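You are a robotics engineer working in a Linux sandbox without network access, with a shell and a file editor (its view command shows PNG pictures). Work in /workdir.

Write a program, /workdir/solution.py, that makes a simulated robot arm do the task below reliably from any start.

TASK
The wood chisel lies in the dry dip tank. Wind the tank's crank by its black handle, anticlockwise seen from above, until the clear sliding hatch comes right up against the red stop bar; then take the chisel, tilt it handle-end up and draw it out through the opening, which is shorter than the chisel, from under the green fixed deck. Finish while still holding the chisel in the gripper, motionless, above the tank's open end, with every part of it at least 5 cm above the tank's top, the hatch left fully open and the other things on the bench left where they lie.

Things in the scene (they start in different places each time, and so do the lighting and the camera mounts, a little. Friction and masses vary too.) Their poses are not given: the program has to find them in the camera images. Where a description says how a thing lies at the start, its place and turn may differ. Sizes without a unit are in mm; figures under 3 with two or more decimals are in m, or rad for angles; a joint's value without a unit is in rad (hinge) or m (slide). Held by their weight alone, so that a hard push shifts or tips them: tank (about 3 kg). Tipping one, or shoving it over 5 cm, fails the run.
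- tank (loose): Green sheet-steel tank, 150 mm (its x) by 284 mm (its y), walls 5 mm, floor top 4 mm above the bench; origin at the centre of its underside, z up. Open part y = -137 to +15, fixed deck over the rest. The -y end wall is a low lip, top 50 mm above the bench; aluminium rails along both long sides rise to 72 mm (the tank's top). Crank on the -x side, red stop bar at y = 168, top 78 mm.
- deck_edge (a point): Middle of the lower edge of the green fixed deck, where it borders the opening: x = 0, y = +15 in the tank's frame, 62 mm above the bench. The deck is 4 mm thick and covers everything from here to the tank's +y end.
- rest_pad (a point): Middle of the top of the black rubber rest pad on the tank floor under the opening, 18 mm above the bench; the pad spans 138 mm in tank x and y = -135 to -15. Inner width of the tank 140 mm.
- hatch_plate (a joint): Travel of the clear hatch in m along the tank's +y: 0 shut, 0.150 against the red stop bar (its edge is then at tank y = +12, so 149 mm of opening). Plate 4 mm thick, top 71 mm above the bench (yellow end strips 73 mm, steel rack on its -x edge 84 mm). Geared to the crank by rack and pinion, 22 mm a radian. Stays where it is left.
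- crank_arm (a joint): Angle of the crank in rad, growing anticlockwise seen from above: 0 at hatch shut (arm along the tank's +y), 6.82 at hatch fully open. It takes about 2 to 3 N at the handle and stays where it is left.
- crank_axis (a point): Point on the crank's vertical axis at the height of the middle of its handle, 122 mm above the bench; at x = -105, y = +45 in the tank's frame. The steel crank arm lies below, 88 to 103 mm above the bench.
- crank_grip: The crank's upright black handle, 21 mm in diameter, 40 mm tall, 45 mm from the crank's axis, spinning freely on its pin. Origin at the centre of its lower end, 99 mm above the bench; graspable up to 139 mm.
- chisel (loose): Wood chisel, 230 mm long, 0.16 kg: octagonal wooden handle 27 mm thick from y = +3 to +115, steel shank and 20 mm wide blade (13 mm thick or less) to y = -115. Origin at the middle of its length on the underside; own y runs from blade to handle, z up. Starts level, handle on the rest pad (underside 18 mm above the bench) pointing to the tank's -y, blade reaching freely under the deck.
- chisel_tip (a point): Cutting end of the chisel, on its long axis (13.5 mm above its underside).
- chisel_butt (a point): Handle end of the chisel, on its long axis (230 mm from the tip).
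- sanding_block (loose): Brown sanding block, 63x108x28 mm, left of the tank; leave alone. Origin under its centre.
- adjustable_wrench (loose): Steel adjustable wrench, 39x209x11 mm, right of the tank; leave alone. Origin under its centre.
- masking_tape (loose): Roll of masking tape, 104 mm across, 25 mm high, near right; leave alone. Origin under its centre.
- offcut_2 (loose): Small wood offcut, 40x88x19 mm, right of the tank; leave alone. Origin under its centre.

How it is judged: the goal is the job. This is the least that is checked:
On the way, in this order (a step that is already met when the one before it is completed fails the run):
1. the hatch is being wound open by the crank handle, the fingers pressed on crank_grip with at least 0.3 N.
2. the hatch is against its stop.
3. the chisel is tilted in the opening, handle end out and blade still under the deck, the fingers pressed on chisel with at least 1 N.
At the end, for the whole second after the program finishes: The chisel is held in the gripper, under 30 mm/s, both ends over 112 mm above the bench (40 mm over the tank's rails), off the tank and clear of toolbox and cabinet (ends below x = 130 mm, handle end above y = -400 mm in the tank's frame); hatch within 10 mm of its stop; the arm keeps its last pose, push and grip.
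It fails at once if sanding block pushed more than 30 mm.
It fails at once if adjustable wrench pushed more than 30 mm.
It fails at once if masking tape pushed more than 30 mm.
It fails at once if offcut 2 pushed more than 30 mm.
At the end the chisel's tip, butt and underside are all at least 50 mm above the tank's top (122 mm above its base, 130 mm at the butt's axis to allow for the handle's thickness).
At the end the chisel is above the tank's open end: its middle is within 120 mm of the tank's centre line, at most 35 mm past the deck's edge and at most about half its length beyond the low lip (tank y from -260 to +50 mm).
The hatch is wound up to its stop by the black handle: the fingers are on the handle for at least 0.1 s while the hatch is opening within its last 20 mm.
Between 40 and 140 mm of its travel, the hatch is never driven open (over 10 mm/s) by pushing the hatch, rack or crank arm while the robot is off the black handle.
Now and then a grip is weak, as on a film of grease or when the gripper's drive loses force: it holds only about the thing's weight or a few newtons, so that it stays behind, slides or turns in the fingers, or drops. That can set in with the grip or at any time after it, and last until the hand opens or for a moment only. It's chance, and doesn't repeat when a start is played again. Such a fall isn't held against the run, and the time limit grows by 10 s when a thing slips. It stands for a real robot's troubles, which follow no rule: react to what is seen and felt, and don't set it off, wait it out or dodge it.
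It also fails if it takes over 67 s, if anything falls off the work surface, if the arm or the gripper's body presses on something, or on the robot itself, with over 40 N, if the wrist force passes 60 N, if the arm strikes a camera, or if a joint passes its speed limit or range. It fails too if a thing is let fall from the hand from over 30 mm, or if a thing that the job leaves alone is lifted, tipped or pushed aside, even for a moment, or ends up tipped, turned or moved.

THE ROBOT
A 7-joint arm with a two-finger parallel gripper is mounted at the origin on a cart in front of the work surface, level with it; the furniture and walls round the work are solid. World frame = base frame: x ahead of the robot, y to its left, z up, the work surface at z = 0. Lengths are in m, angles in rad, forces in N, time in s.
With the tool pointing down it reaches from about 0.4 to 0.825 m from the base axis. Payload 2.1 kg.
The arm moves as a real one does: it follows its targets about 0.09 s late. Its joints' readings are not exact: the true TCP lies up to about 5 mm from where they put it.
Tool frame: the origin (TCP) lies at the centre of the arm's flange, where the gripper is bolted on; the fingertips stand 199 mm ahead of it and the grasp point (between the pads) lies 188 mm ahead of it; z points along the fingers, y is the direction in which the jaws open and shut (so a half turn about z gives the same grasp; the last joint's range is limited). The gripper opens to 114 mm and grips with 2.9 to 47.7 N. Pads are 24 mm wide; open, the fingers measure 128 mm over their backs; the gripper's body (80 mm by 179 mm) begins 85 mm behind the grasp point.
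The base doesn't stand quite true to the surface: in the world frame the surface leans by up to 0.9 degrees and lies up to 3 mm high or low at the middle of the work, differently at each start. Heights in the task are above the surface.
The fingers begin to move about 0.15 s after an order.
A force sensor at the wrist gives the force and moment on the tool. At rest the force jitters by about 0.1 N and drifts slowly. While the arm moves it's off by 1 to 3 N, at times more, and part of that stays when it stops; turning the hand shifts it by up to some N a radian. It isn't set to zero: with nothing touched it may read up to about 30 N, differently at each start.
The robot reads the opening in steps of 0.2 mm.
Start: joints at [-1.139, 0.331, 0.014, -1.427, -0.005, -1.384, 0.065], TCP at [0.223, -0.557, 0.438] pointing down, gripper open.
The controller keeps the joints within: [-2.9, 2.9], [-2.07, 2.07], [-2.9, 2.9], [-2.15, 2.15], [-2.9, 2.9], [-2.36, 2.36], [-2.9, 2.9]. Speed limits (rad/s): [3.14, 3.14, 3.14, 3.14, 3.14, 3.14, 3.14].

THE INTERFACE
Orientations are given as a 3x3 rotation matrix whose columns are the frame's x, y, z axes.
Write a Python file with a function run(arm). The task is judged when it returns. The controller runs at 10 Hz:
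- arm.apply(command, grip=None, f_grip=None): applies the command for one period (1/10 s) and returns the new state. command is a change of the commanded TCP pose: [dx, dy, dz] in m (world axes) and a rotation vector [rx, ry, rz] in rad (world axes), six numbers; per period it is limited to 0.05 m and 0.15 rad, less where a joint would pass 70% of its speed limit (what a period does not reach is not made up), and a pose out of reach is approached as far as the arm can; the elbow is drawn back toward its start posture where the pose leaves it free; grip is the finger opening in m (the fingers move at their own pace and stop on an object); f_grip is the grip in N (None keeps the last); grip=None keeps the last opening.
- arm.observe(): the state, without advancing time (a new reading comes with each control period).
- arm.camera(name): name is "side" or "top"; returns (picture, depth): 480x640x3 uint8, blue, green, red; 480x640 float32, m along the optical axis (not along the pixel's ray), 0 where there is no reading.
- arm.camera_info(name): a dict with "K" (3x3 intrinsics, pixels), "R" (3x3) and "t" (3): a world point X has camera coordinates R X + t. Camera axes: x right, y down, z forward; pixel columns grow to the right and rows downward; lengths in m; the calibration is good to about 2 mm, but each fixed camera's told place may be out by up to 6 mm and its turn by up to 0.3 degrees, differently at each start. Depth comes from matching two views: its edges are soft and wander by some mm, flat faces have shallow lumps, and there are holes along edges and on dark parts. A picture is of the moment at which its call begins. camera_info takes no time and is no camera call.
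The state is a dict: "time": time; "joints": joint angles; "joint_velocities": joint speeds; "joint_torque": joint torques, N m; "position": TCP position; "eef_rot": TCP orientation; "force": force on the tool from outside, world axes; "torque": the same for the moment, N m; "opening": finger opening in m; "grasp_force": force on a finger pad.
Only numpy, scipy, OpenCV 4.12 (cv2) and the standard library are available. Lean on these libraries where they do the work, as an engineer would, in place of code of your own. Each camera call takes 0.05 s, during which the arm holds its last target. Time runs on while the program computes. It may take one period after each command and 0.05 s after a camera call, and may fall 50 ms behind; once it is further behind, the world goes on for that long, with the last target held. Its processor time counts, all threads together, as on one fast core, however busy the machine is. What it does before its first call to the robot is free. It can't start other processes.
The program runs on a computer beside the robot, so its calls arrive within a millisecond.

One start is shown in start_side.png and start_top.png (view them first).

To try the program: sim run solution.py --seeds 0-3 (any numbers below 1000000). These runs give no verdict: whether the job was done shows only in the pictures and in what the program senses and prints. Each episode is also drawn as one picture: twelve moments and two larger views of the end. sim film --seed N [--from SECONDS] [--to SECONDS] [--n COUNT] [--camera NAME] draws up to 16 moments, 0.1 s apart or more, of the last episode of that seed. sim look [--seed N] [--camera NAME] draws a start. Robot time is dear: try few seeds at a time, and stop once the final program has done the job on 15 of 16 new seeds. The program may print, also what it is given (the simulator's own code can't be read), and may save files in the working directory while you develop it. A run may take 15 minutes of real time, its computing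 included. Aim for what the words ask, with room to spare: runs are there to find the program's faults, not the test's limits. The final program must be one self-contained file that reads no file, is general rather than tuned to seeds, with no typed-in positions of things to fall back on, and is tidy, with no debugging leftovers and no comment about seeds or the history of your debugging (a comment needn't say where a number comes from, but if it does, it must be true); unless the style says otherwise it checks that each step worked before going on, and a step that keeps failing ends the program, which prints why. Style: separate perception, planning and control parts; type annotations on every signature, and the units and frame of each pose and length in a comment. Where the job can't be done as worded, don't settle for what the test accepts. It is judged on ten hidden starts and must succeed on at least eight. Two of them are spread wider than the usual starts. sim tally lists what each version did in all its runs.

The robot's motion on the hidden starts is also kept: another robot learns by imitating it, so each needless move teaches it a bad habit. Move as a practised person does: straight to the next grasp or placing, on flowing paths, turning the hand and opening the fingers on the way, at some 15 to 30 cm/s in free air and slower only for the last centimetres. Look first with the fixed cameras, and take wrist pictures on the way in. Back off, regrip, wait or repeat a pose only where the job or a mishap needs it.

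View /workdir/start_side.png

View /workdir/start_top.png

```bash
cd /workdir; ls -la; sim --help; sim run --help; sim look --help; sim film --help; nproc; python3 -V
```

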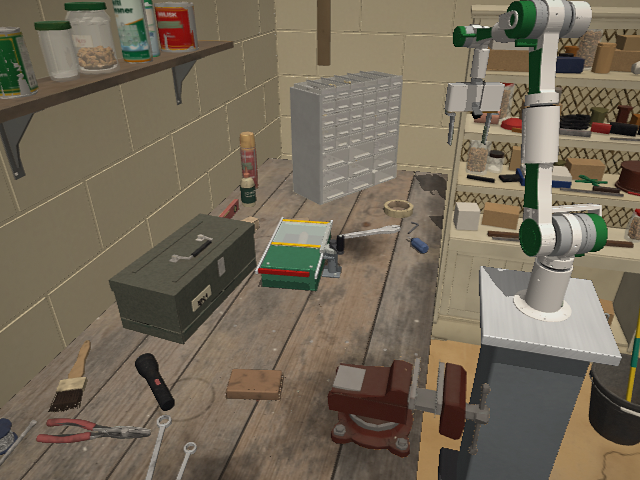

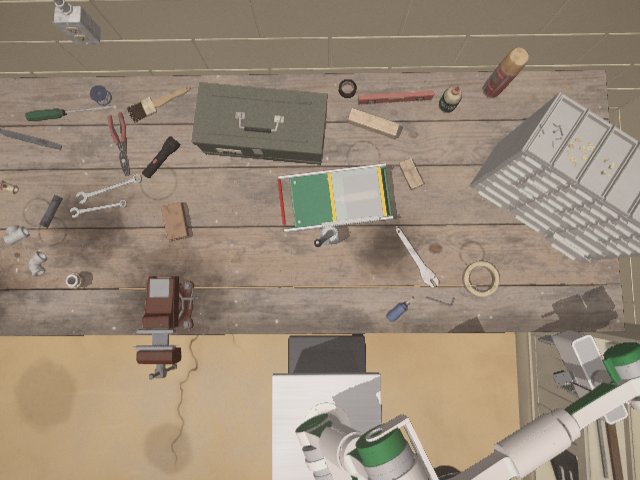

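```text
total 916
drwxr-xr-x  3 agent agent   4096 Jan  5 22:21 .
drwxr-xr-x 23 root  root    4096 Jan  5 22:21 ..
drwxr-xr-x  2 agent agent   4096 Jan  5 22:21 pics
-rw-r--r--  1 agent agent 454079 Jan  1  1970 start_side.png
-rw-r--r--  1 agent agent 469945 Jan  1  1970 start_top.png
usage: sim [-h] {run,look,film,tally} ...

positional arguments:
  {run,look,film,tally}

options:
  -h, --help            show this help message and exit
usage: sim run [-h] [--seeds SEEDS] [--film] program

positional arguments:
  program

options:
  -h, --help     show this help message and exit
  --seeds SEEDS
  --film
usage: sim look [-h] [--seed SEED] [--camera CAMERA]

options:
  -h, --help       show this help message and exit
  --seed SEED
  --camera CAMERA
usage: sim film [-h] [--seed SEED] [--from START] [--to STOP] [--n N]
                [--camera CAMERA]

options:
  -h, --help       show this help message and exit
  --seed SEED
  --from START
  --to STOP
  --n N
  --camera CAMERA
4
Python 3.13.15
```

```bash
cd /workdir; mkdir -p data; cat > cap.py <<'E'
import numpy as np, pickle, time, os
def run(arm):
    d={'s':arm.observe()}
    for n in ('top','side'):
        d[n]=[arm.camera(n) for _ in range(3)]
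        d[n+'_i']=arm.camera_info(n)
    k='%08d'%int(abs(d['top_i']['t'][0])*1e8%1e8)
    pickle.dump(d,open(f'/workdir/data/c{k}.pkl','wb'))
    print(k,d['s'],d['top_i'],d['side_i'])
E
time sim run cap.py --seeds 0-5; ls data pics
```

```text
seed 0: ran (1.6 s)
  peaks (forces smoothed over 0.04 s; joint_speed as a share of its limit): {'wrist_N': 0.1, 'joint_speed': 0.0}
  printed:
    01165199 {'time': 0.0, 'joints': array([-1.13759645e+00,  3.34753619e-01,  1.73522436e-02, -1.42730858e+00,
           -3.49887745e-05, -1.38303469e+00,  6.58761566e-02]), 'joint_velocities': array([-0.00359676, -0.00037432, -0.00137371,  0.00102269,  0.00084831,
            0.00166211,  0.00102457]), 'joint_torque': array([ -0.08604682, -19.13160999,  -0.86551846,  12.55143178,
            -0.43457221,  -0.16732821,   0.02255039]), 'position': array([ 0.22631088, -0.55692532,  0.43473404]), 'eef_rot': array([[ 0.37438812, -0.9272651 ,  0.00360046],
           [-0.92726421, -0.3743661 ,  0.0055764 ],
           [-0.00382291, -0.00542632, -0.99997797]]), 'force': array([  4.20455481,   7.88187122, -13.18942143]), 'torque': array([ 0.25218074, -0.01515524,  0.06908342]), 'grasp_force': 0.0, 'opening': 0.113442} {'K': array([[474.28795703,   0.        , 321.55231096],
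           [  0.        , 474.28795703, 231.78639769],
           [  0.        ,   0.        ,   1.        ]]), 'R': array([[ 0.00265283, -0.99997588, -0.0064181 ],
           [-0.99318875, -0.0018871 , -0.11650123],
           [ 0.11648631,  0.00668344, -0.99316981]]), 't': array([0.01165199, 0.59377785, 1.34601109])} {'K': array([[483.88907734,   0.        , 326.28919192],
           [  0.        , 483.88907734, 240.56132072],
           [  0.        ,   0.        ,   1.        ]]), 'R': array([[-0.97103173, -0.23853792, -0.01403724],
           [-0.1008379 ,  0.46232899, -0.88095608],
           [ 0.21663126, -0.85402082, -0.47298978]]), 't': array([0.54795094, 0.15168365, 1.24302264])}
seed 1: ran (1.6 s)
  peaks (forces smoothed over 0.04 s; joint_speed as a share of its limit): {'wrist_N': 0.49, 'joint_speed': 0.01}
  printed:
    00629935 {'time': 0.0, 'joints': array([-1.14054616e+00,  3.34702675e-01,  1.71781077e-02, -1.43144916e+00,
           -7.30241751e-05, -1.38221477e+00,  6.36777285e-02]), 'joint_velocities': array([ 0.00908552,  0.00358473,  0.01041066, -0.00276187,  0.00747775,
            0.00347565, -0.00189913]), 'joint_torque': array([ 4.48824260e-01, -1.91632198e+01, -6.00503860e-01,  1.00949150e+01,
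           -3.49879583e-01, -2.41445715e-01,  7.29322826e-03]), 'position': array([ 0.2242249 , -0.55685335,  0.43293902]), 'eef_rot': array([[ 0.37355495, -0.92760563,  0.00211948],
           [-0.92758112, -0.37352572,  0.00847396],
           [-0.00706881, -0.00513147, -0.99996185]]), 'force': array([ 1.1186842 , -7.65610397, -3.40490431]), 'torque': array([ 0.02121999, -0.0098571 ,  0.0090778 ]), 'grasp_force': 0.0, 'opening': 0.113442} {'K': array([[474.28795703,   0.        , 321.55231096],
           [  0.        , 474.28795703, 231.78639769],
           [  0.        ,   0.        ,   1.        ]]), 'R': array([[-0.01917161, -0.99979866,  0.00592369],
           [-0.99661982,  0.0186366 , -0.08001008],
           [ 0.07988357, -0.00743759, -0.99677645]]), 't': array([0.00629935, 0.56011143, 1.35991151])} {'K': array([[483.88907734,   0.        , 326.28919192],
           [  0.        , 483.88907734, 240.56132072],
           [  0.        ,   0.        ,   1.        ]]), 'R': array([[-0.97500297, -0.22212065,  0.00562323],
           [-0.11230107,  0.47079445, -0.87506631],
           [ 0.19172292, -0.85382375, -0.48397037]]), 't': array([0.54475173, 0.15029423, 1.26906055])}
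seed 2: ran (1.6 s)
  peaks (forces smoothed over 0.04 s; joint_speed as a share of its limit): {'wrist_N': 0.3, 'joint_speed': 0.0}
  printed:
    01830001 {'time': 0.0, 'joints': array([-1.13782954e+00,  3.30606003e-01,  1.73801350e-02, -1.43147994e+00,
           -1.05403045e-04, -1.38362087e+00,  6.62721862e-02]), 'joint_velocities': array([ 0.00058298,  0.0005118 ,  0.00066153, -0.00111178, -0.00144552,
           -0.00226836,  0.00223827]), 'joint_torque': array([-1.86800452e-01, -2.38517781e+01, -9.25756568e-01,  1.00988091e+01,
           -4.41089588e-01, -2.69055161e-01,  1.33581920e-02]), 'position': array([ 0.22536288, -0.5552137 ,  0.43537558]), 'eef_rot': array([[ 0.37386496, -0.92747756,  0.00322093],
           [-0.92747259, -0.37384188,  0.00606973],
           [-0.00442542, -0.00525658, -0.99997639]]), 'force': array([ -0.31614536,  -2.80063206, -11.35661792]), 'torque': array([ 0.07257295, -0.16456001,  0.03695321]), 'grasp_force': 0.0, 'opening': 0.113442} {'K': array([[474.28795703,   0.        , 321.55231096],
           [  0.        , 474.28795703, 231.78639769],
           [  0.        ,   0.        ,   1.        ]]), 'R': array([[-0.0292593 , -0.99943372, -0.01661715],
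           [-0.99282677,  0.03098586, -0.11547675],
           [ 0.11592625,  0.01311918, -0.99317118]]), 't': array([0.01830001, 0.57712837, 1.36894679])} {'K': array([[483.88907734,   0.        , 326.28919192],
           [  0.        , 483.88907734, 240.56132072],
           [  0.        ,   0.        ,   1.        ]]), 'R': array([[-0.97054842, -0.23932024, -0.02759676],
           [-0.09341074,  0.47944229, -0.87258783],
           [ 0.22205899, -0.84431091, -0.48767704]]), 't': array([0.57854363, 0.14146554, 1.24337613])}
seed 3: ran (1.6 s)
  peaks (forces smoothed over 0.04 s; joint_speed as a share of its limit): {'wrist_N': 0.27, 'joint_speed': 0.01}
  printed:
    00765978 {'time': 0.0, 'joints': array([-1.13728200e+00,  3.30616739e-01,  1.75130732e-02, -1.43149488e+00,
           -1.03987387e-04, -1.38033766e+00,  6.70740593e-02]), 'joint_velocities': array([ 0.00839079,  0.00010513,  0.00698274, -0.00066392, -0.00372483,
            0.0001302 ,  0.00171992]), 'joint_torque': array([-2.95163534e-01, -2.41490797e+01, -1.09356314e+00,  1.00710641e+01,
           -4.04404401e-01, -1.83655426e-03,  1.74249199e-02]), 'position': array([ 0.22593286, -0.55548977,  0.43535727]), 'eef_rot': array([[ 0.37373267, -0.92752468,  0.00467466],
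           [-0.92753571, -0.3737212 ,  0.00315764],
           [-0.00118177, -0.00551602, -0.99998409]]), 'force': array([3.76348533, 0.08624532, 0.54947552]), 'torque': array([-0.00617376, -0.05268509,  0.0249667 ]), 'grasp_force': 0.0, 'opening': 0.113442} {'K': array([[474.28795703,   0.        , 321.55231096],
           [  0.        , 474.28795703, 231.78639769],
           [  0.        ,   0.        ,   1.        ]]), 'R': array([[-0.01237302, -0.99988875, -0.00833084],
           [-0.99333519,  0.01324589, -0.11449781],
           [ 0.11459542,  0.00685863, -0.99338857]]), 't': array([0.00765978, 0.57241463, 1.36130413])} {'K': array([[483.88907734,   0.        , 326.28919192],
           [  0.        , 483.88907734, 240.56132072],
           [  0.        ,   0.        ,   1.        ]]), 'R': array([[-0.96198559, -0.27293897,  0.00938294],
           [-0.13985228,  0.46282334, -0.87534901],
           [ 0.23457422, -0.84338536, -0.48340053]]), 't': array([0.55603719, 0.15681591, 1.23708176])}
seed 4: ran (1.6 s)
  peaks (forces smoothed over 0.04 s; joint_speed as a share of its limit): {'wrist_N': 0.4, 'joint_speed': 0.01}
  printed:
    01027361 {'time': 0.0, 'joints': array([-1.14069260e+00,  3.34732222e-01,  1.70939222e-02, -1.43145841e+00,
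           -3.33777566e-04, -1.38036851e+00,  6.37412029e-02]), 'joint_velocities': array([ 0.00629246,  0.00262835,  0.00666348, -0.00289981,  0.02461459,
            0.00332114,  0.00072577]), 'joint_torque': array([ 3.01308664e-01, -1.92509187e+01, -6.65916949e-01,  1.00802066e+01,
           -3.63295340e-01,  3.74264470e-03,  1.45054180e-02]), 'position': array([ 0.22418483, -0.55715302,  0.43292735]), 'eef_rot': array([[ 0.3733274 , -0.92769589,  0.00264587],
           [-0.92768482, -0.37330377,  0.00672124],
           [-0.00524755, -0.00496376, -0.99997391]]), 'force': array([-9.48143759, -0.8852301 , -2.81498279]), 'torque': array([-0.03338458,  0.25417318,  0.07885342]), 'grasp_force': 0.0, 'opening': 0.113442} {'K': array([[474.28795703,   0.        , 321.55231096],
           [  0.        , 474.28795703, 231.78639769],
           [  0.        ,   0.        ,   1.        ]]), 'R': array([[-0.03273012, -0.9994329 ,  0.0079136 ],
           [-0.99339972,  0.03165959, -0.11024819],
           [ 0.10993513, -0.0114698 , -0.99387258]]), 't': array([0.01027362, 0.59795424, 1.34190134])} {'K': array([[483.88907734,   0.        , 326.28919192],
           [  0.        , 483.88907734, 240.56132072],
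           [  0.        ,   0.        ,   1.        ]]), 'R': array([[-0.96350106, -0.2656181 ,  0.03335772],
           [-0.15315678,  0.44473444, -0.88247056],
           [ 0.21956483, -0.85537027, -0.46918331]]), 't': array([0.5574918 , 0.19516401, 1.25692916])}
seed 5: ran (1.6 s)
  peaks (forces smoothed over 0.04 s; joint_speed as a share of its limit): {'wrist_N': 0.33, 'joint_speed': 0.01}
  printed:
    00897119 {'time': 0.0, 'joints': array([-1.13759839e+00,  3.34702609e-01,  1.73587499e-02, -1.43143265e+00,
           -8.43018748e-05, -1.38533599e+00,  6.61642870e-02]), 'joint_velocities': array([-0.00574982,  0.00300878,  0.00176997, -0.00430944,  0.00734324,
            0.00017726,  0.00450227]), 'joint_torque': array([-6.48557898e-02, -1.90099292e+01, -8.93711429e-01,  1.00713451e+01,
           -4.41328801e-01, -1.53553344e-01,  1.03760111e-02]), 'position': array([ 0.22576195, -0.55577453,  0.43294476]), 'eef_rot': array([[ 3.74147754e-01, -9.27368771e-01,  7.87512275e-04],
           [-9.27313214e-01, -3.74115746e-01,  1.12965535e-02],
           [-1.01814502e-02, -4.95685064e-03, -9.99935882e-01]]), 'force': array([ 1.72072942, -9.24049325, -1.83677441]), 'torque': array([-0.62912268, -0.06168045, -0.26170929]), 'grasp_force': 0.0, 'opening': 0.113442} {'K': array([[474.28795703,   0.        , 321.55231096],
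           [  0.        , 474.28795703, 231.78639769],
           [  0.        ,   0.        ,   1.        ]]), 'R': array([[-0.01978685, -0.99974098, -0.01124527],
           [-0.99205991,  0.02102955, -0.1239955 ],
           [ 0.12419987,  0.0087025 , -0.99221906]]), 't': array([0.0089712 , 0.58303189, 1.36272527])} {'K': array([[483.88907734,   0.        , 326.28919192],
           [  0.        , 483.88907734, 240.56132072],
           [  0.        ,   0.        ,   1.        ]]), 'R': array([[-0.97529754, -0.2197976 , -0.02199347],
           [-0.09062805,  0.48895267, -0.86758967],
           [ 0.2014479 , -0.84416485, -0.49679417]]), 't': array([0.56010158, 0.12517739, 1.24578126])}
6 run
data:
c00629935.pkl
c00765978.pkl
c00897119.pkl
c01027361.pkl
c01165199.pkl
c01830001.pkl

pics:

real	0m16.394s
user	0m0.025s
sys	0m0.000s
```

```bash
cd /workdir; cd data; mv c01165199.pkl s0.pkl; mv c00629935.pkl s1.pkl; mv c01830001.pkl s2.pkl; mv c00765978.pkl s3.pkl; mv c01027361.pkl s4.pkl; mv c00897119.pkl s5.pkl; cd ..; cat > v.py <<'E'
import numpy as np,cv2,pickle
def cloud(d,i):
    v,u=np.mgrid[:480,:640];K=i['K']
    p=np.stack([(u-K[0,2])/K[0,0]*d,(v-K[1,2])/K[1,1]*d,d],-1)
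    return (p-i['t'])@i['R']
if __name__=='__main__':
  for cam,(x0,y0) in (('top',(240,130)),('side',(210,180))):
    rows=[]
    for s in range(6):
        d=pickle.load(open(f'data/s{s}.pkl','rb'))
        im,de=d[cam][0];P=cloud(de,d[cam+'_i'])
        h=cv2.applyColorMap(np.clip((P[...,2]+.01)/.16*255,0,255).astype('u1'),cv2.COLORMAP_TURBO);h[de==0]=0
        c=lambda a:cv2.resize(a[y0:y0+140,x0:x0+180],None,fx=3,fy=3,interpolation=cv2.INTER_NEAREST)
        rows.append(np.vstack([c(im),c(h)]))
        print(np.std((d[cam][0][1]-d[cam][1][1])[(de>0)&(d[cam][1][1]>0)]),np.std(im*1.-d[cam][1][0]))
    cv2.imwrite(f'pics/{cam}.png',np.vstack([np.hstack(rows[:3]),np.hstack(rows[3:])]))
E
python3 v.py
```

View /workdir/pics/top.png

View /workdir/pics/side.png

```text
0.008013329 1.9141853868130705
0.008238377 2.349832959021286
0.0083375685 2.1376642139926756
0.00805205 2.056501583501817
0.0077344067 2.470203033867975
0.008434203 2.1926685836532918
0.008845452 0.8000901873925689
0.009104157 1.0861706392880912
0.00864702 1.1250158172542042
0.008570131 0.8711546800592894
0.008758684 1.1754106458732885
0.009025587 0.9887623366626872
```

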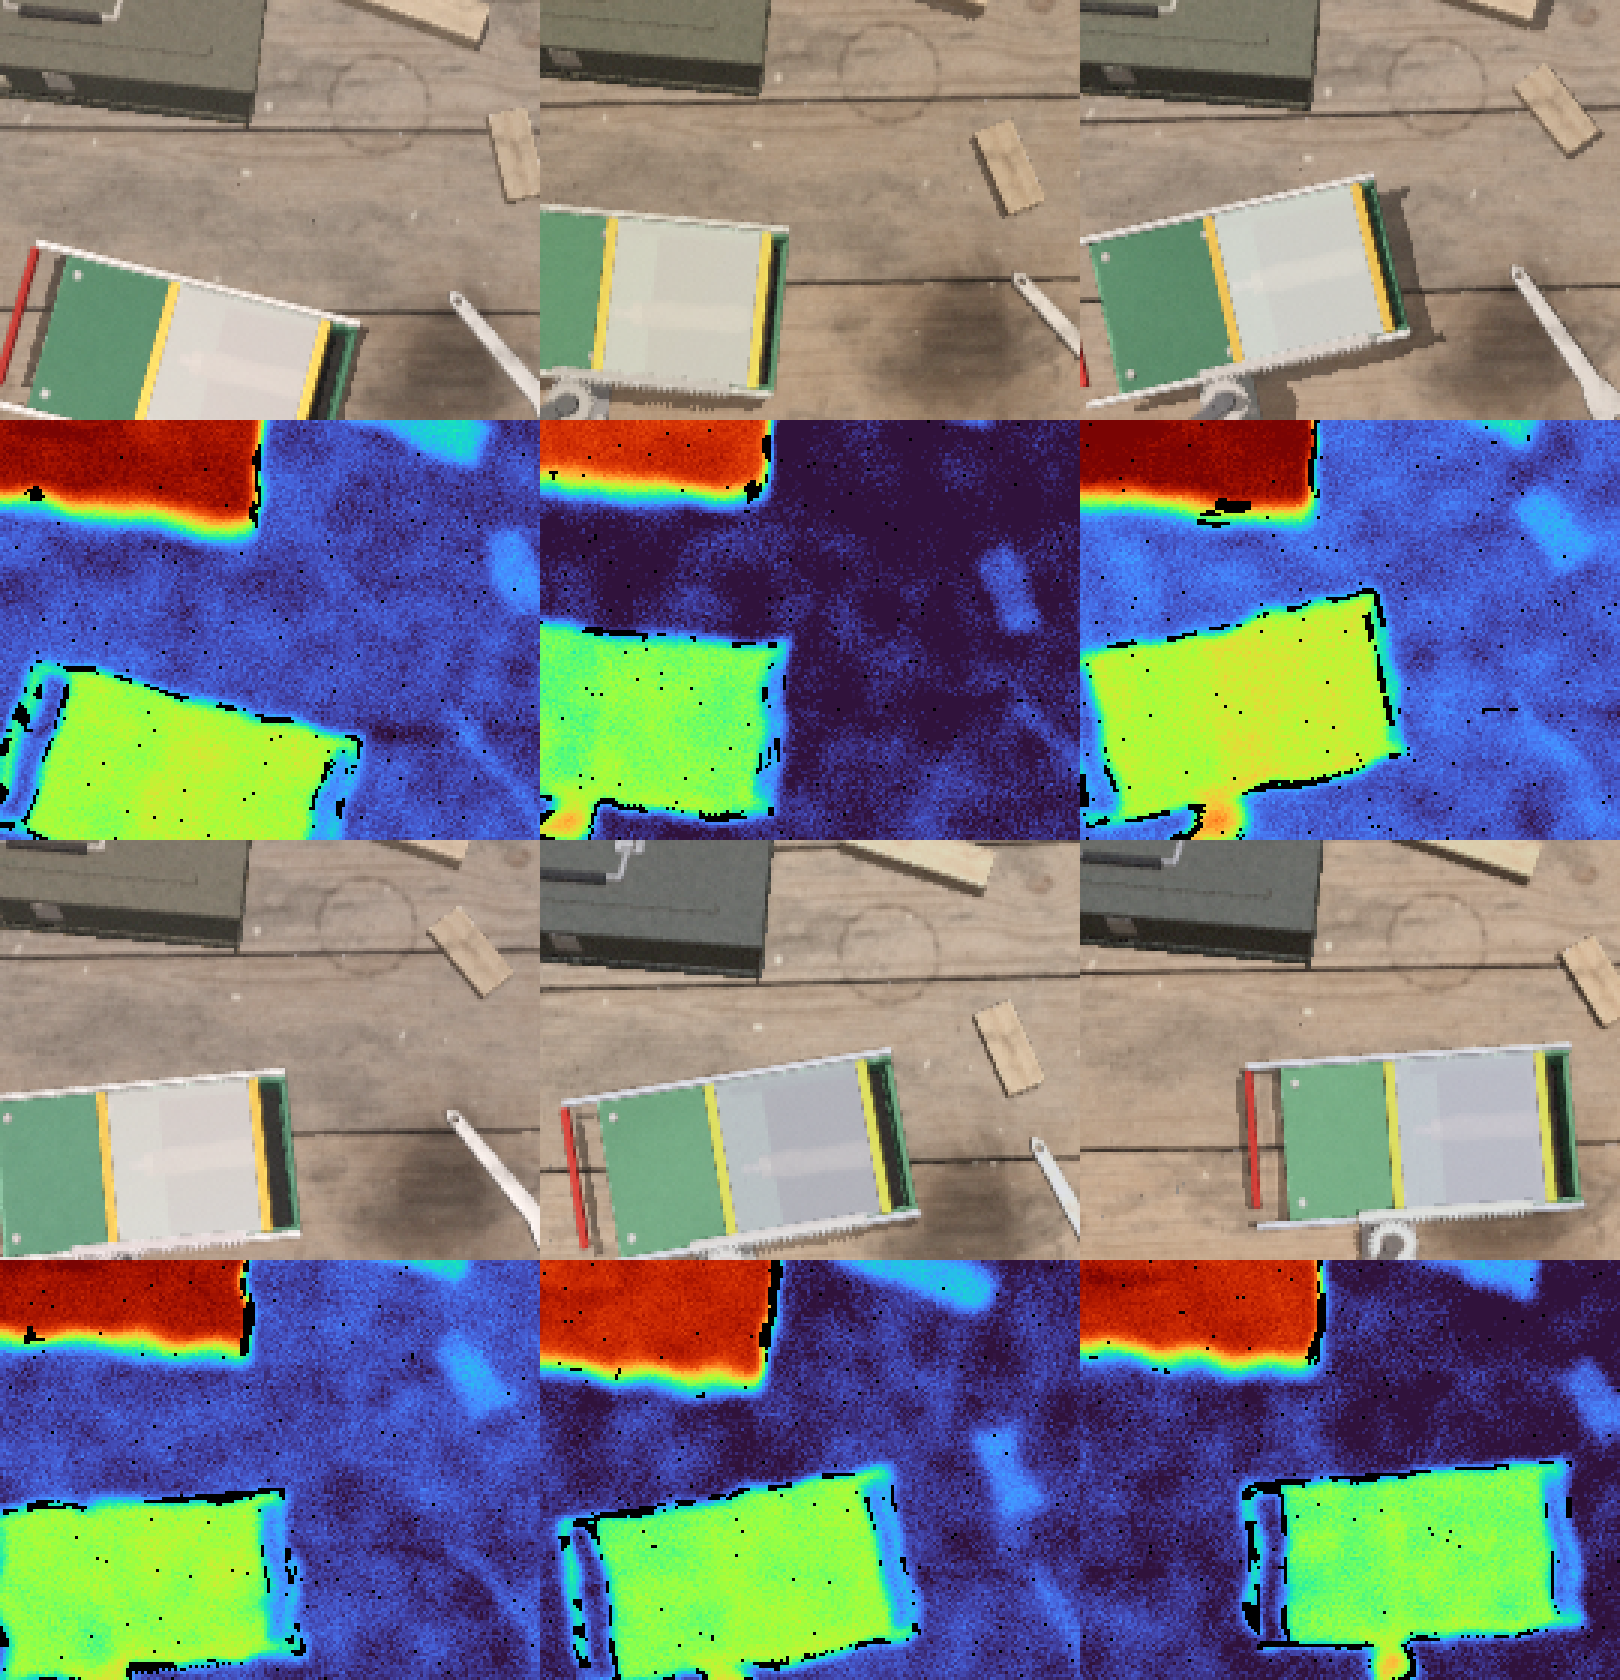

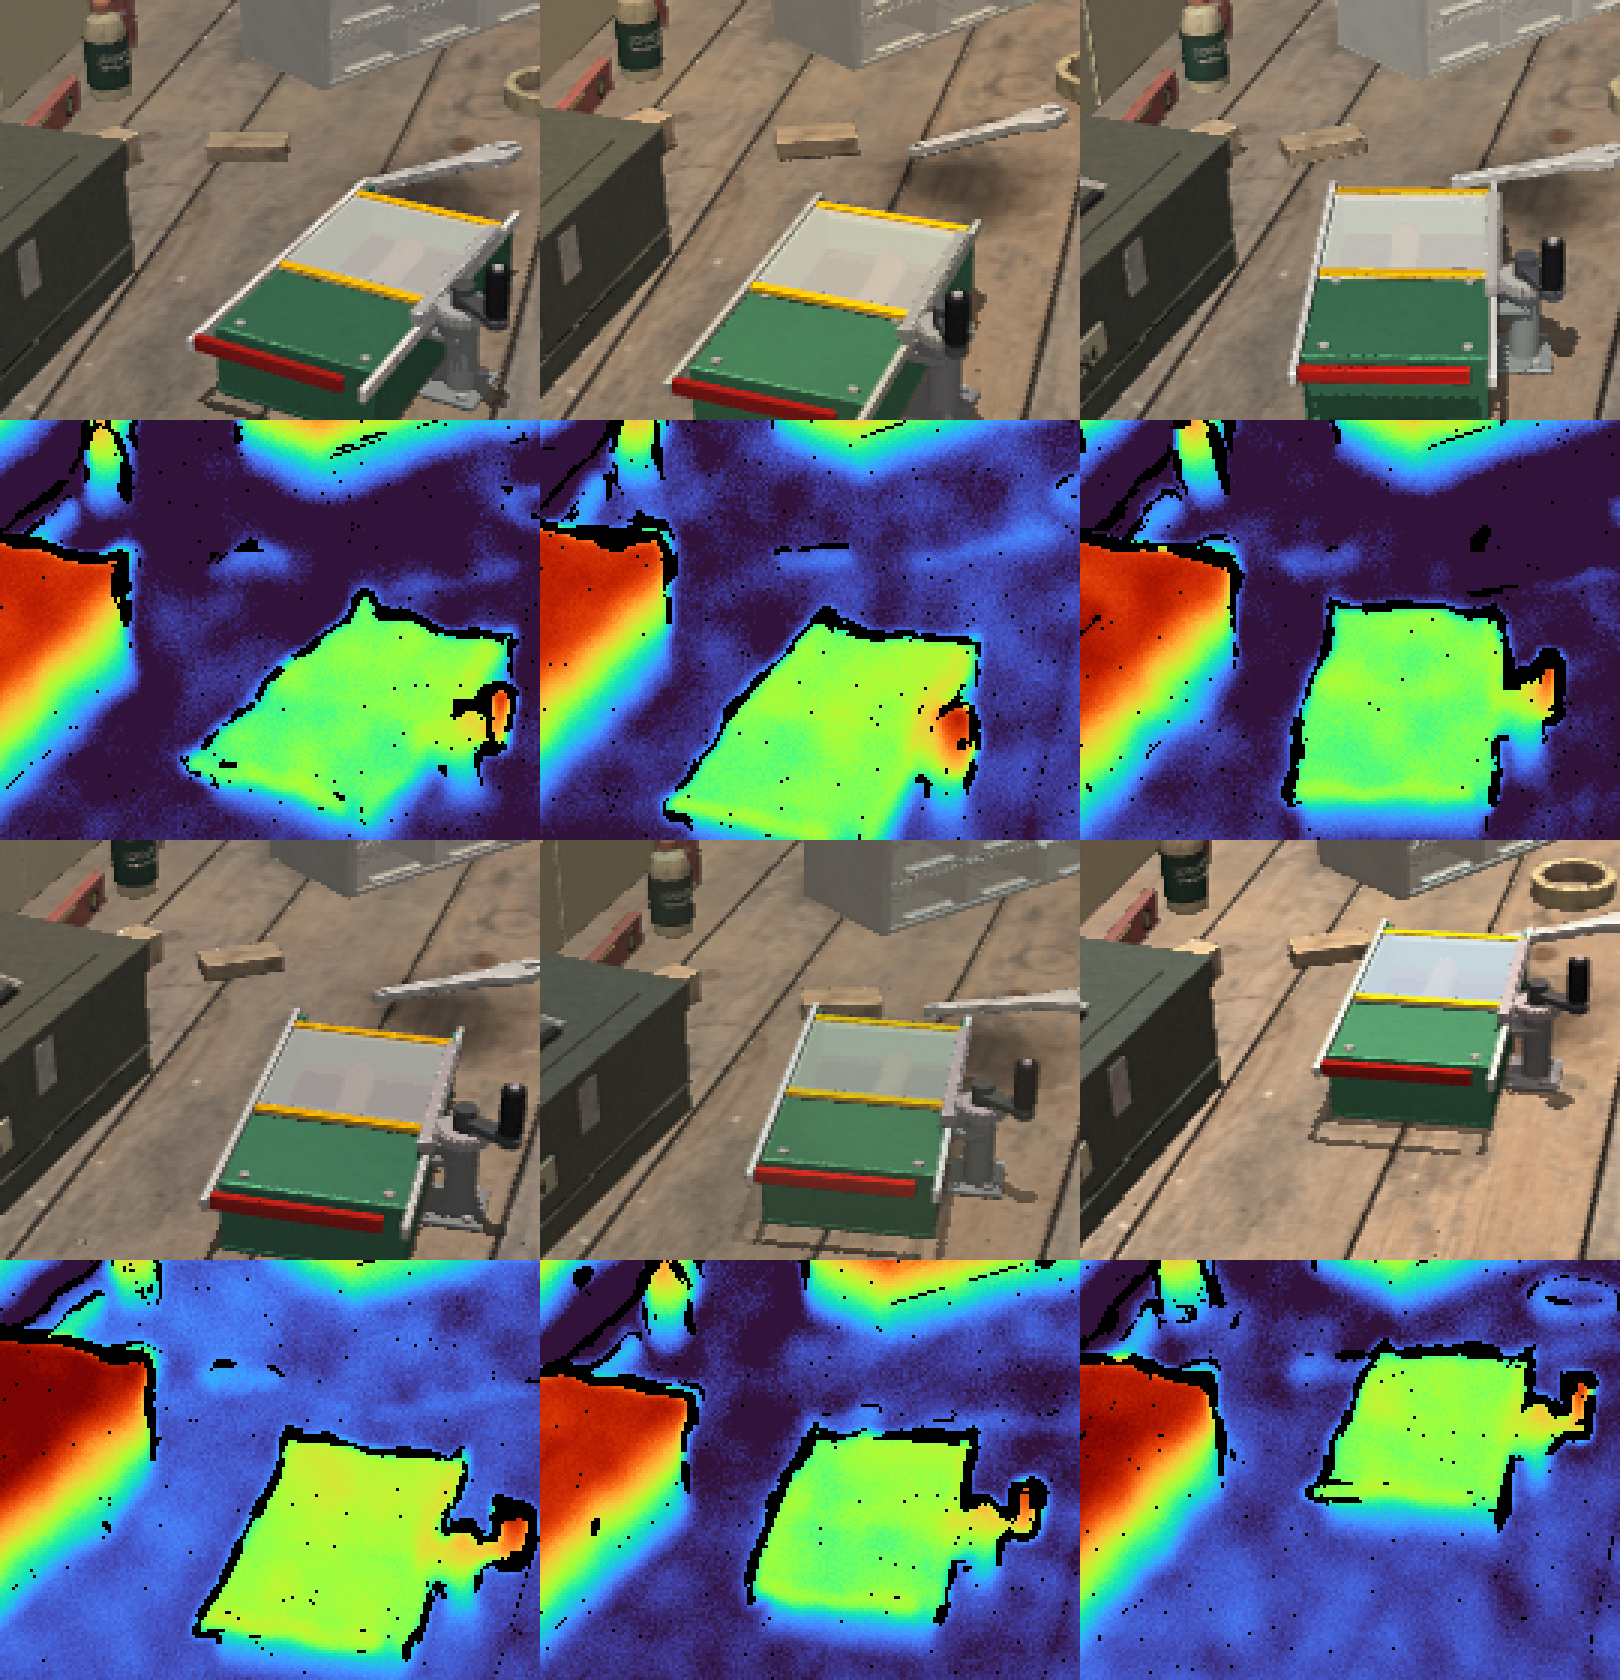

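```bash
cd /workdir; cat > v2.py <<'E'
import numpy as np,cv2,pickle
from v import cloud
np.set_printoptions(precision=4,suppress=True,linewidth=160)
def back(uv,i,z):
    K=i['K'];c=-i['R'].T@i['t']
    r=np.c_[(uv[:,0]-K[0,2])/K[0,0],(uv[:,1]-K[1,2])/K[1,1],np.ones(len(uv))]@i['R']
    return c+r*((z-c[2])/r[:,2])[:,None]
def proj(P,i):
    q=(P@i['R'].T+i['t'])@i['K'].T
    return q[...,:2]/q[...,2:]
out=[]
for s in range(6):
    d=pickle.load(open(f'data/s{s}.pkl','rb'))
    for cam in('top','side'):
        i=d[cam+'_i'];im,de=d[cam][0];P=cloud(de,i)
        m=(de>0)&(abs(P[...,2])<.03)&(abs(P[...,0]-.6)<.22)&(abs(P[...,1])<.4)
        p=P[m];A=np.c_[p[:,0]-.6,p[:,1],np.ones(len(p))];k=np.ones(len(p),bool)
        for _ in range(5):
            c=np.linalg.lstsq(A[k],p[k,2],rcond=None)[0];r=p[:,2]-A@c;k=abs(r)<2.5*r[k].std()
        print(s,cam,'plane mm',c*1000,r[k].std()*1000,'cam',-i['R'].T@i['t'])
        hsv=cv2.cvtColor(im,cv2.COLOR_BGR2HSV).astype(int)
        for nm,mk,z in(('y',(hsv[...,0]>17)&(hsv[...,0]<36)&(hsv[...,1]>100)&(hsv[...,2]>100),.073),('r',((hsv[...,0]<6)|(hsv[...,0]>172))&(hsv[...,1]>130),.075)):
            n,l,st,ce=cv2.connectedComponentsWithStats(mk.astype('u1'))
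            for j in range(1,n):
                if st[j,4]<40: continue
                v,u=np.nonzero(l==j);q=back(np.c_[u,v],i,z);q2=back(np.c_[u,v],i,z+c[2])
                if abs(q[:,0].mean()-.62)<.12 and abs(q[:,1].mean())<.3:
                    e=np.linalg.svd(q-q.mean(0),full_matrices=False);ax=e[2][0]*np.sign(e[2][0][0])
                    print('    ',nm,q.mean(0)[:2],q2.mean(0)[:2],e[1][:2]/np.sqrt(len(q))*12**.5,np.degrees(np.arctan2(ax[1],ax[0])).round(2),np.median(hsv[v,u],0))
                    if nm=='r' and cam=='top':
                        ay=np.array([-ax[1],ax[0],0]);o=q.mean(0)-ay*.168-ax*.008;o[2]=0
                        X,Y=np.meshgrid(np.arange(-170,100,.5),np.arange(200,-170,-.5))
                        uv=proj(o+X[...,None]*ax/1e3+Y[...,None]*ay/1e3+[0,0,.072],i).astype('f4')
                        out.append(cv2.remap(im,uv[...,0],uv[...,1],cv2.INTER_CUBIC))
cv2.imwrite('pics/r.png',np.vstack([np.hstack(out[:3]),np.hstack(out[3:6])]))
E
python3 v2.py
```

View /workdir/pics/r.png

```text
0 top plane mm [-3.9771  7.7425  3.2182] 4.020577813587144 cam [0.4329 0.0038 1.4061]
     y [0.5426 0.0973] [0.5423 0.0971] [0.1433 0.0103] -14.16 [ 24. 147. 255.]
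     y [ 0.5044 -0.0454] [ 0.5042 -0.0452] [0.1468 0.0109] -14.1 [ 23. 149. 255.]
     r [0.58   0.2283] [0.5796 0.2277] [0.1312 0.0092] -14.16 [  1. 181. 198.]
0 side plane mm [-0.2017  5.5265 -8.23  ] 3.4189024160521164 cam [0.2781 1.1221 0.7293]
     y [0.5355 0.1096] [0.5387 0.0969] [0.1331 0.0166] -13.82 [ 22.  226.5 229. ]
     r [0.5683 0.2402] [0.5719 0.2291] [0.1335 0.0218] -14.07 [  1. 216. 103.]
1 top plane mm [-14.629    2.2932  -7.5103] 4.245766345706344 cam [0.4497 0.006  1.4003]
     y [0.5722 0.1655] [0.5729 0.1664] [0.1427 0.0103] -6.62 [ 25. 153. 239.]
     y [0.5521 0.0205] [0.5527 0.0206] [0.1439 0.0109] -6.62 [ 25. 151. 239.]
1 side plane mm [-13.0194  -1.964   -3.0205] 3.7045186382796014 cam [0.3047 1.1338 0.7426]
     y [0.5552 0.0132] [0.5563 0.0081] [0.1454 0.0146] -4.95 [ 23. 247. 240.]
     y [0.5751 0.1607] [0.5764 0.1563] [0.1382 0.017 ] -5.67 [ 22. 249. 241.]
2 top plane mm [ 5.1608 10.3722  7.924 ] 4.244189640938401 cam [ 0.4148 -0.0176  1.4265]
     y [ 0.6192 -0.0458] [ 0.618  -0.0456] [0.1478 0.0101] 11.07 [ 21. 162. 237.]
     y [0.5923 0.0988] [0.5913 0.0981] [0.1441 0.01  ] 11.17 [ 21. 161. 239.]
     r [0.5682 0.2452] [0.5673 0.2436] [0.1326 0.0089] 11.34 [  2. 182. 212.]
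2 side plane mm [11.2241 14.6991 -8.468 ] 3.661430089356689 cam [0.2986 1.1204 0.7458]
     y [ 0.6222 -0.0262] [ 0.6263 -0.0406] [0.1416 0.0157] 10.22 [ 21. 194. 206.]
     y [0.5913 0.1134] [0.595  0.1007] [0.1358 0.0169] 9.6 [ 21. 239. 227.]
     r [0.5663 0.2584] [0.5697 0.2476] [0.1315 0.0227] 10.82 [  1. 223. 163.]
3 top plane mm [15.3537  1.8546  0.7097] 4.131301787945024 cam [ 0.4127 -0.0093  1.4179]
     y [ 0.5591 -0.0141] [ 0.5591 -0.0141] [0.1457 0.011 ] 4.55 [ 22. 156. 249.]
     y [0.5509 0.1328] [0.5508 0.1327] [0.1427 0.0097] 4.7 [ 22. 156. 249.]
     r [0.5436 0.2678] [0.5436 0.2676] [0.1316 0.0088] 4.83 [  1. 180. 206.]
3 side plane mm [17.1516 -1.4732  5.1061] 3.357107180121264 cam [0.2666 1.1225 0.7301]
     y [ 0.5621 -0.0119] [ 0.5598 -0.0031] [0.1492 0.0142] 2.85 [ 21.  242.  209.5]
     y [0.5493 0.1365] [0.5472 0.1441] [0.1448 0.0159] 2.79 [ 21. 238. 216.]
     r [0.5428 0.2753] [0.5406 0.2819] [0.1348 0.0233] 2.71 [  1. 215.  89.]
4 top plane mm [-10.0664  -3.0977  -2.1701] 4.084603130465793 cam [0.4468 0.0067 1.3995]
     y [ 0.6003 -0.0915] [ 0.6006 -0.0917] [0.1463 0.0098] 7.44 [ 30.  143.5 222. ]
     y [0.5839 0.0538] [0.5841 0.0539] [0.1393 0.0096] 7.51 [ 30.  142.5 223. ]
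     r [0.57   0.1898] [0.5702 0.1901] [0.1316 0.0083] 7.21 [  2. 180. 217.]
4 side plane mm [-5.3425 -1.1736 -3.68  ] 2.9402757843303897 cam [0.2911 1.1364 0.7434]
     y [ 0.6065 -0.0868] [ 0.6082 -0.0935] [0.1452 0.0154] 9.38 [ 24.  210.  184.5]
     y [0.5884 0.0595] [0.59   0.0536] [0.1427 0.0173] 8.75 [ 24. 211. 195.]
     r [0.5732 0.1967] [0.5747 0.1915] [0.1306 0.0244] 8.55 [  3. 191. 109.]
5 top plane mm [-1.8417 11.2693 -5.4006] 4.183081560499682 cam [ 0.4093 -0.0152  1.4245]
     y [ 0.5919 -0.2139] [ 0.5926 -0.2147] [0.1447 0.0103] 2.78 [ 30. 144. 221.]
     y [ 0.5881 -0.0681] [ 0.5888 -0.0684] [0.1439 0.0098] 2.78 [ 30. 144. 221.]
     r [0.5869 0.067 ] [0.5876 0.0673] [0.1349 0.008 ] 2.47 [  2. 185. 206.]
5 side plane mm [ 5.7264 15.2146  0.9985] 3.0218888836009423 cam [0.3067 1.1135 0.7398]
     y [ 0.596  -0.2046] [ 0.5955 -0.2026] [0.1393 0.0145] 2.49 [ 28.5 215.  229.5]
     y [ 0.5896 -0.0612] [ 0.5892 -0.0595] [0.1407 0.0144] 2.95 [ 29. 226. 235.]
     r [0.5867 0.0735] [0.5863 0.0751] [0.133  0.0267] 2.46 [  1.  223.   83.5]
Traceback (most recent call last):
  File "/workdir/v2.py", line 35, in <module>
    cv2.imwrite('pics/r.png',np.vstack([np.hstack(out[:3]),np.hstack(out[3:6])]))
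                             ~~~~~~~~~^^^^^^^^^^^^^^^^^^^^^^^^^^^^^^^^^^^^^^^^^^
ValueError: all the input array dimensions except for the concatenation axis must match exactly, but along dimension 1, the array at index 0 has size 1620 and the array at index 1 has size 1080
```

```text
The path /workdir/pics/r.png does not exist. Please provide a valid path.
```

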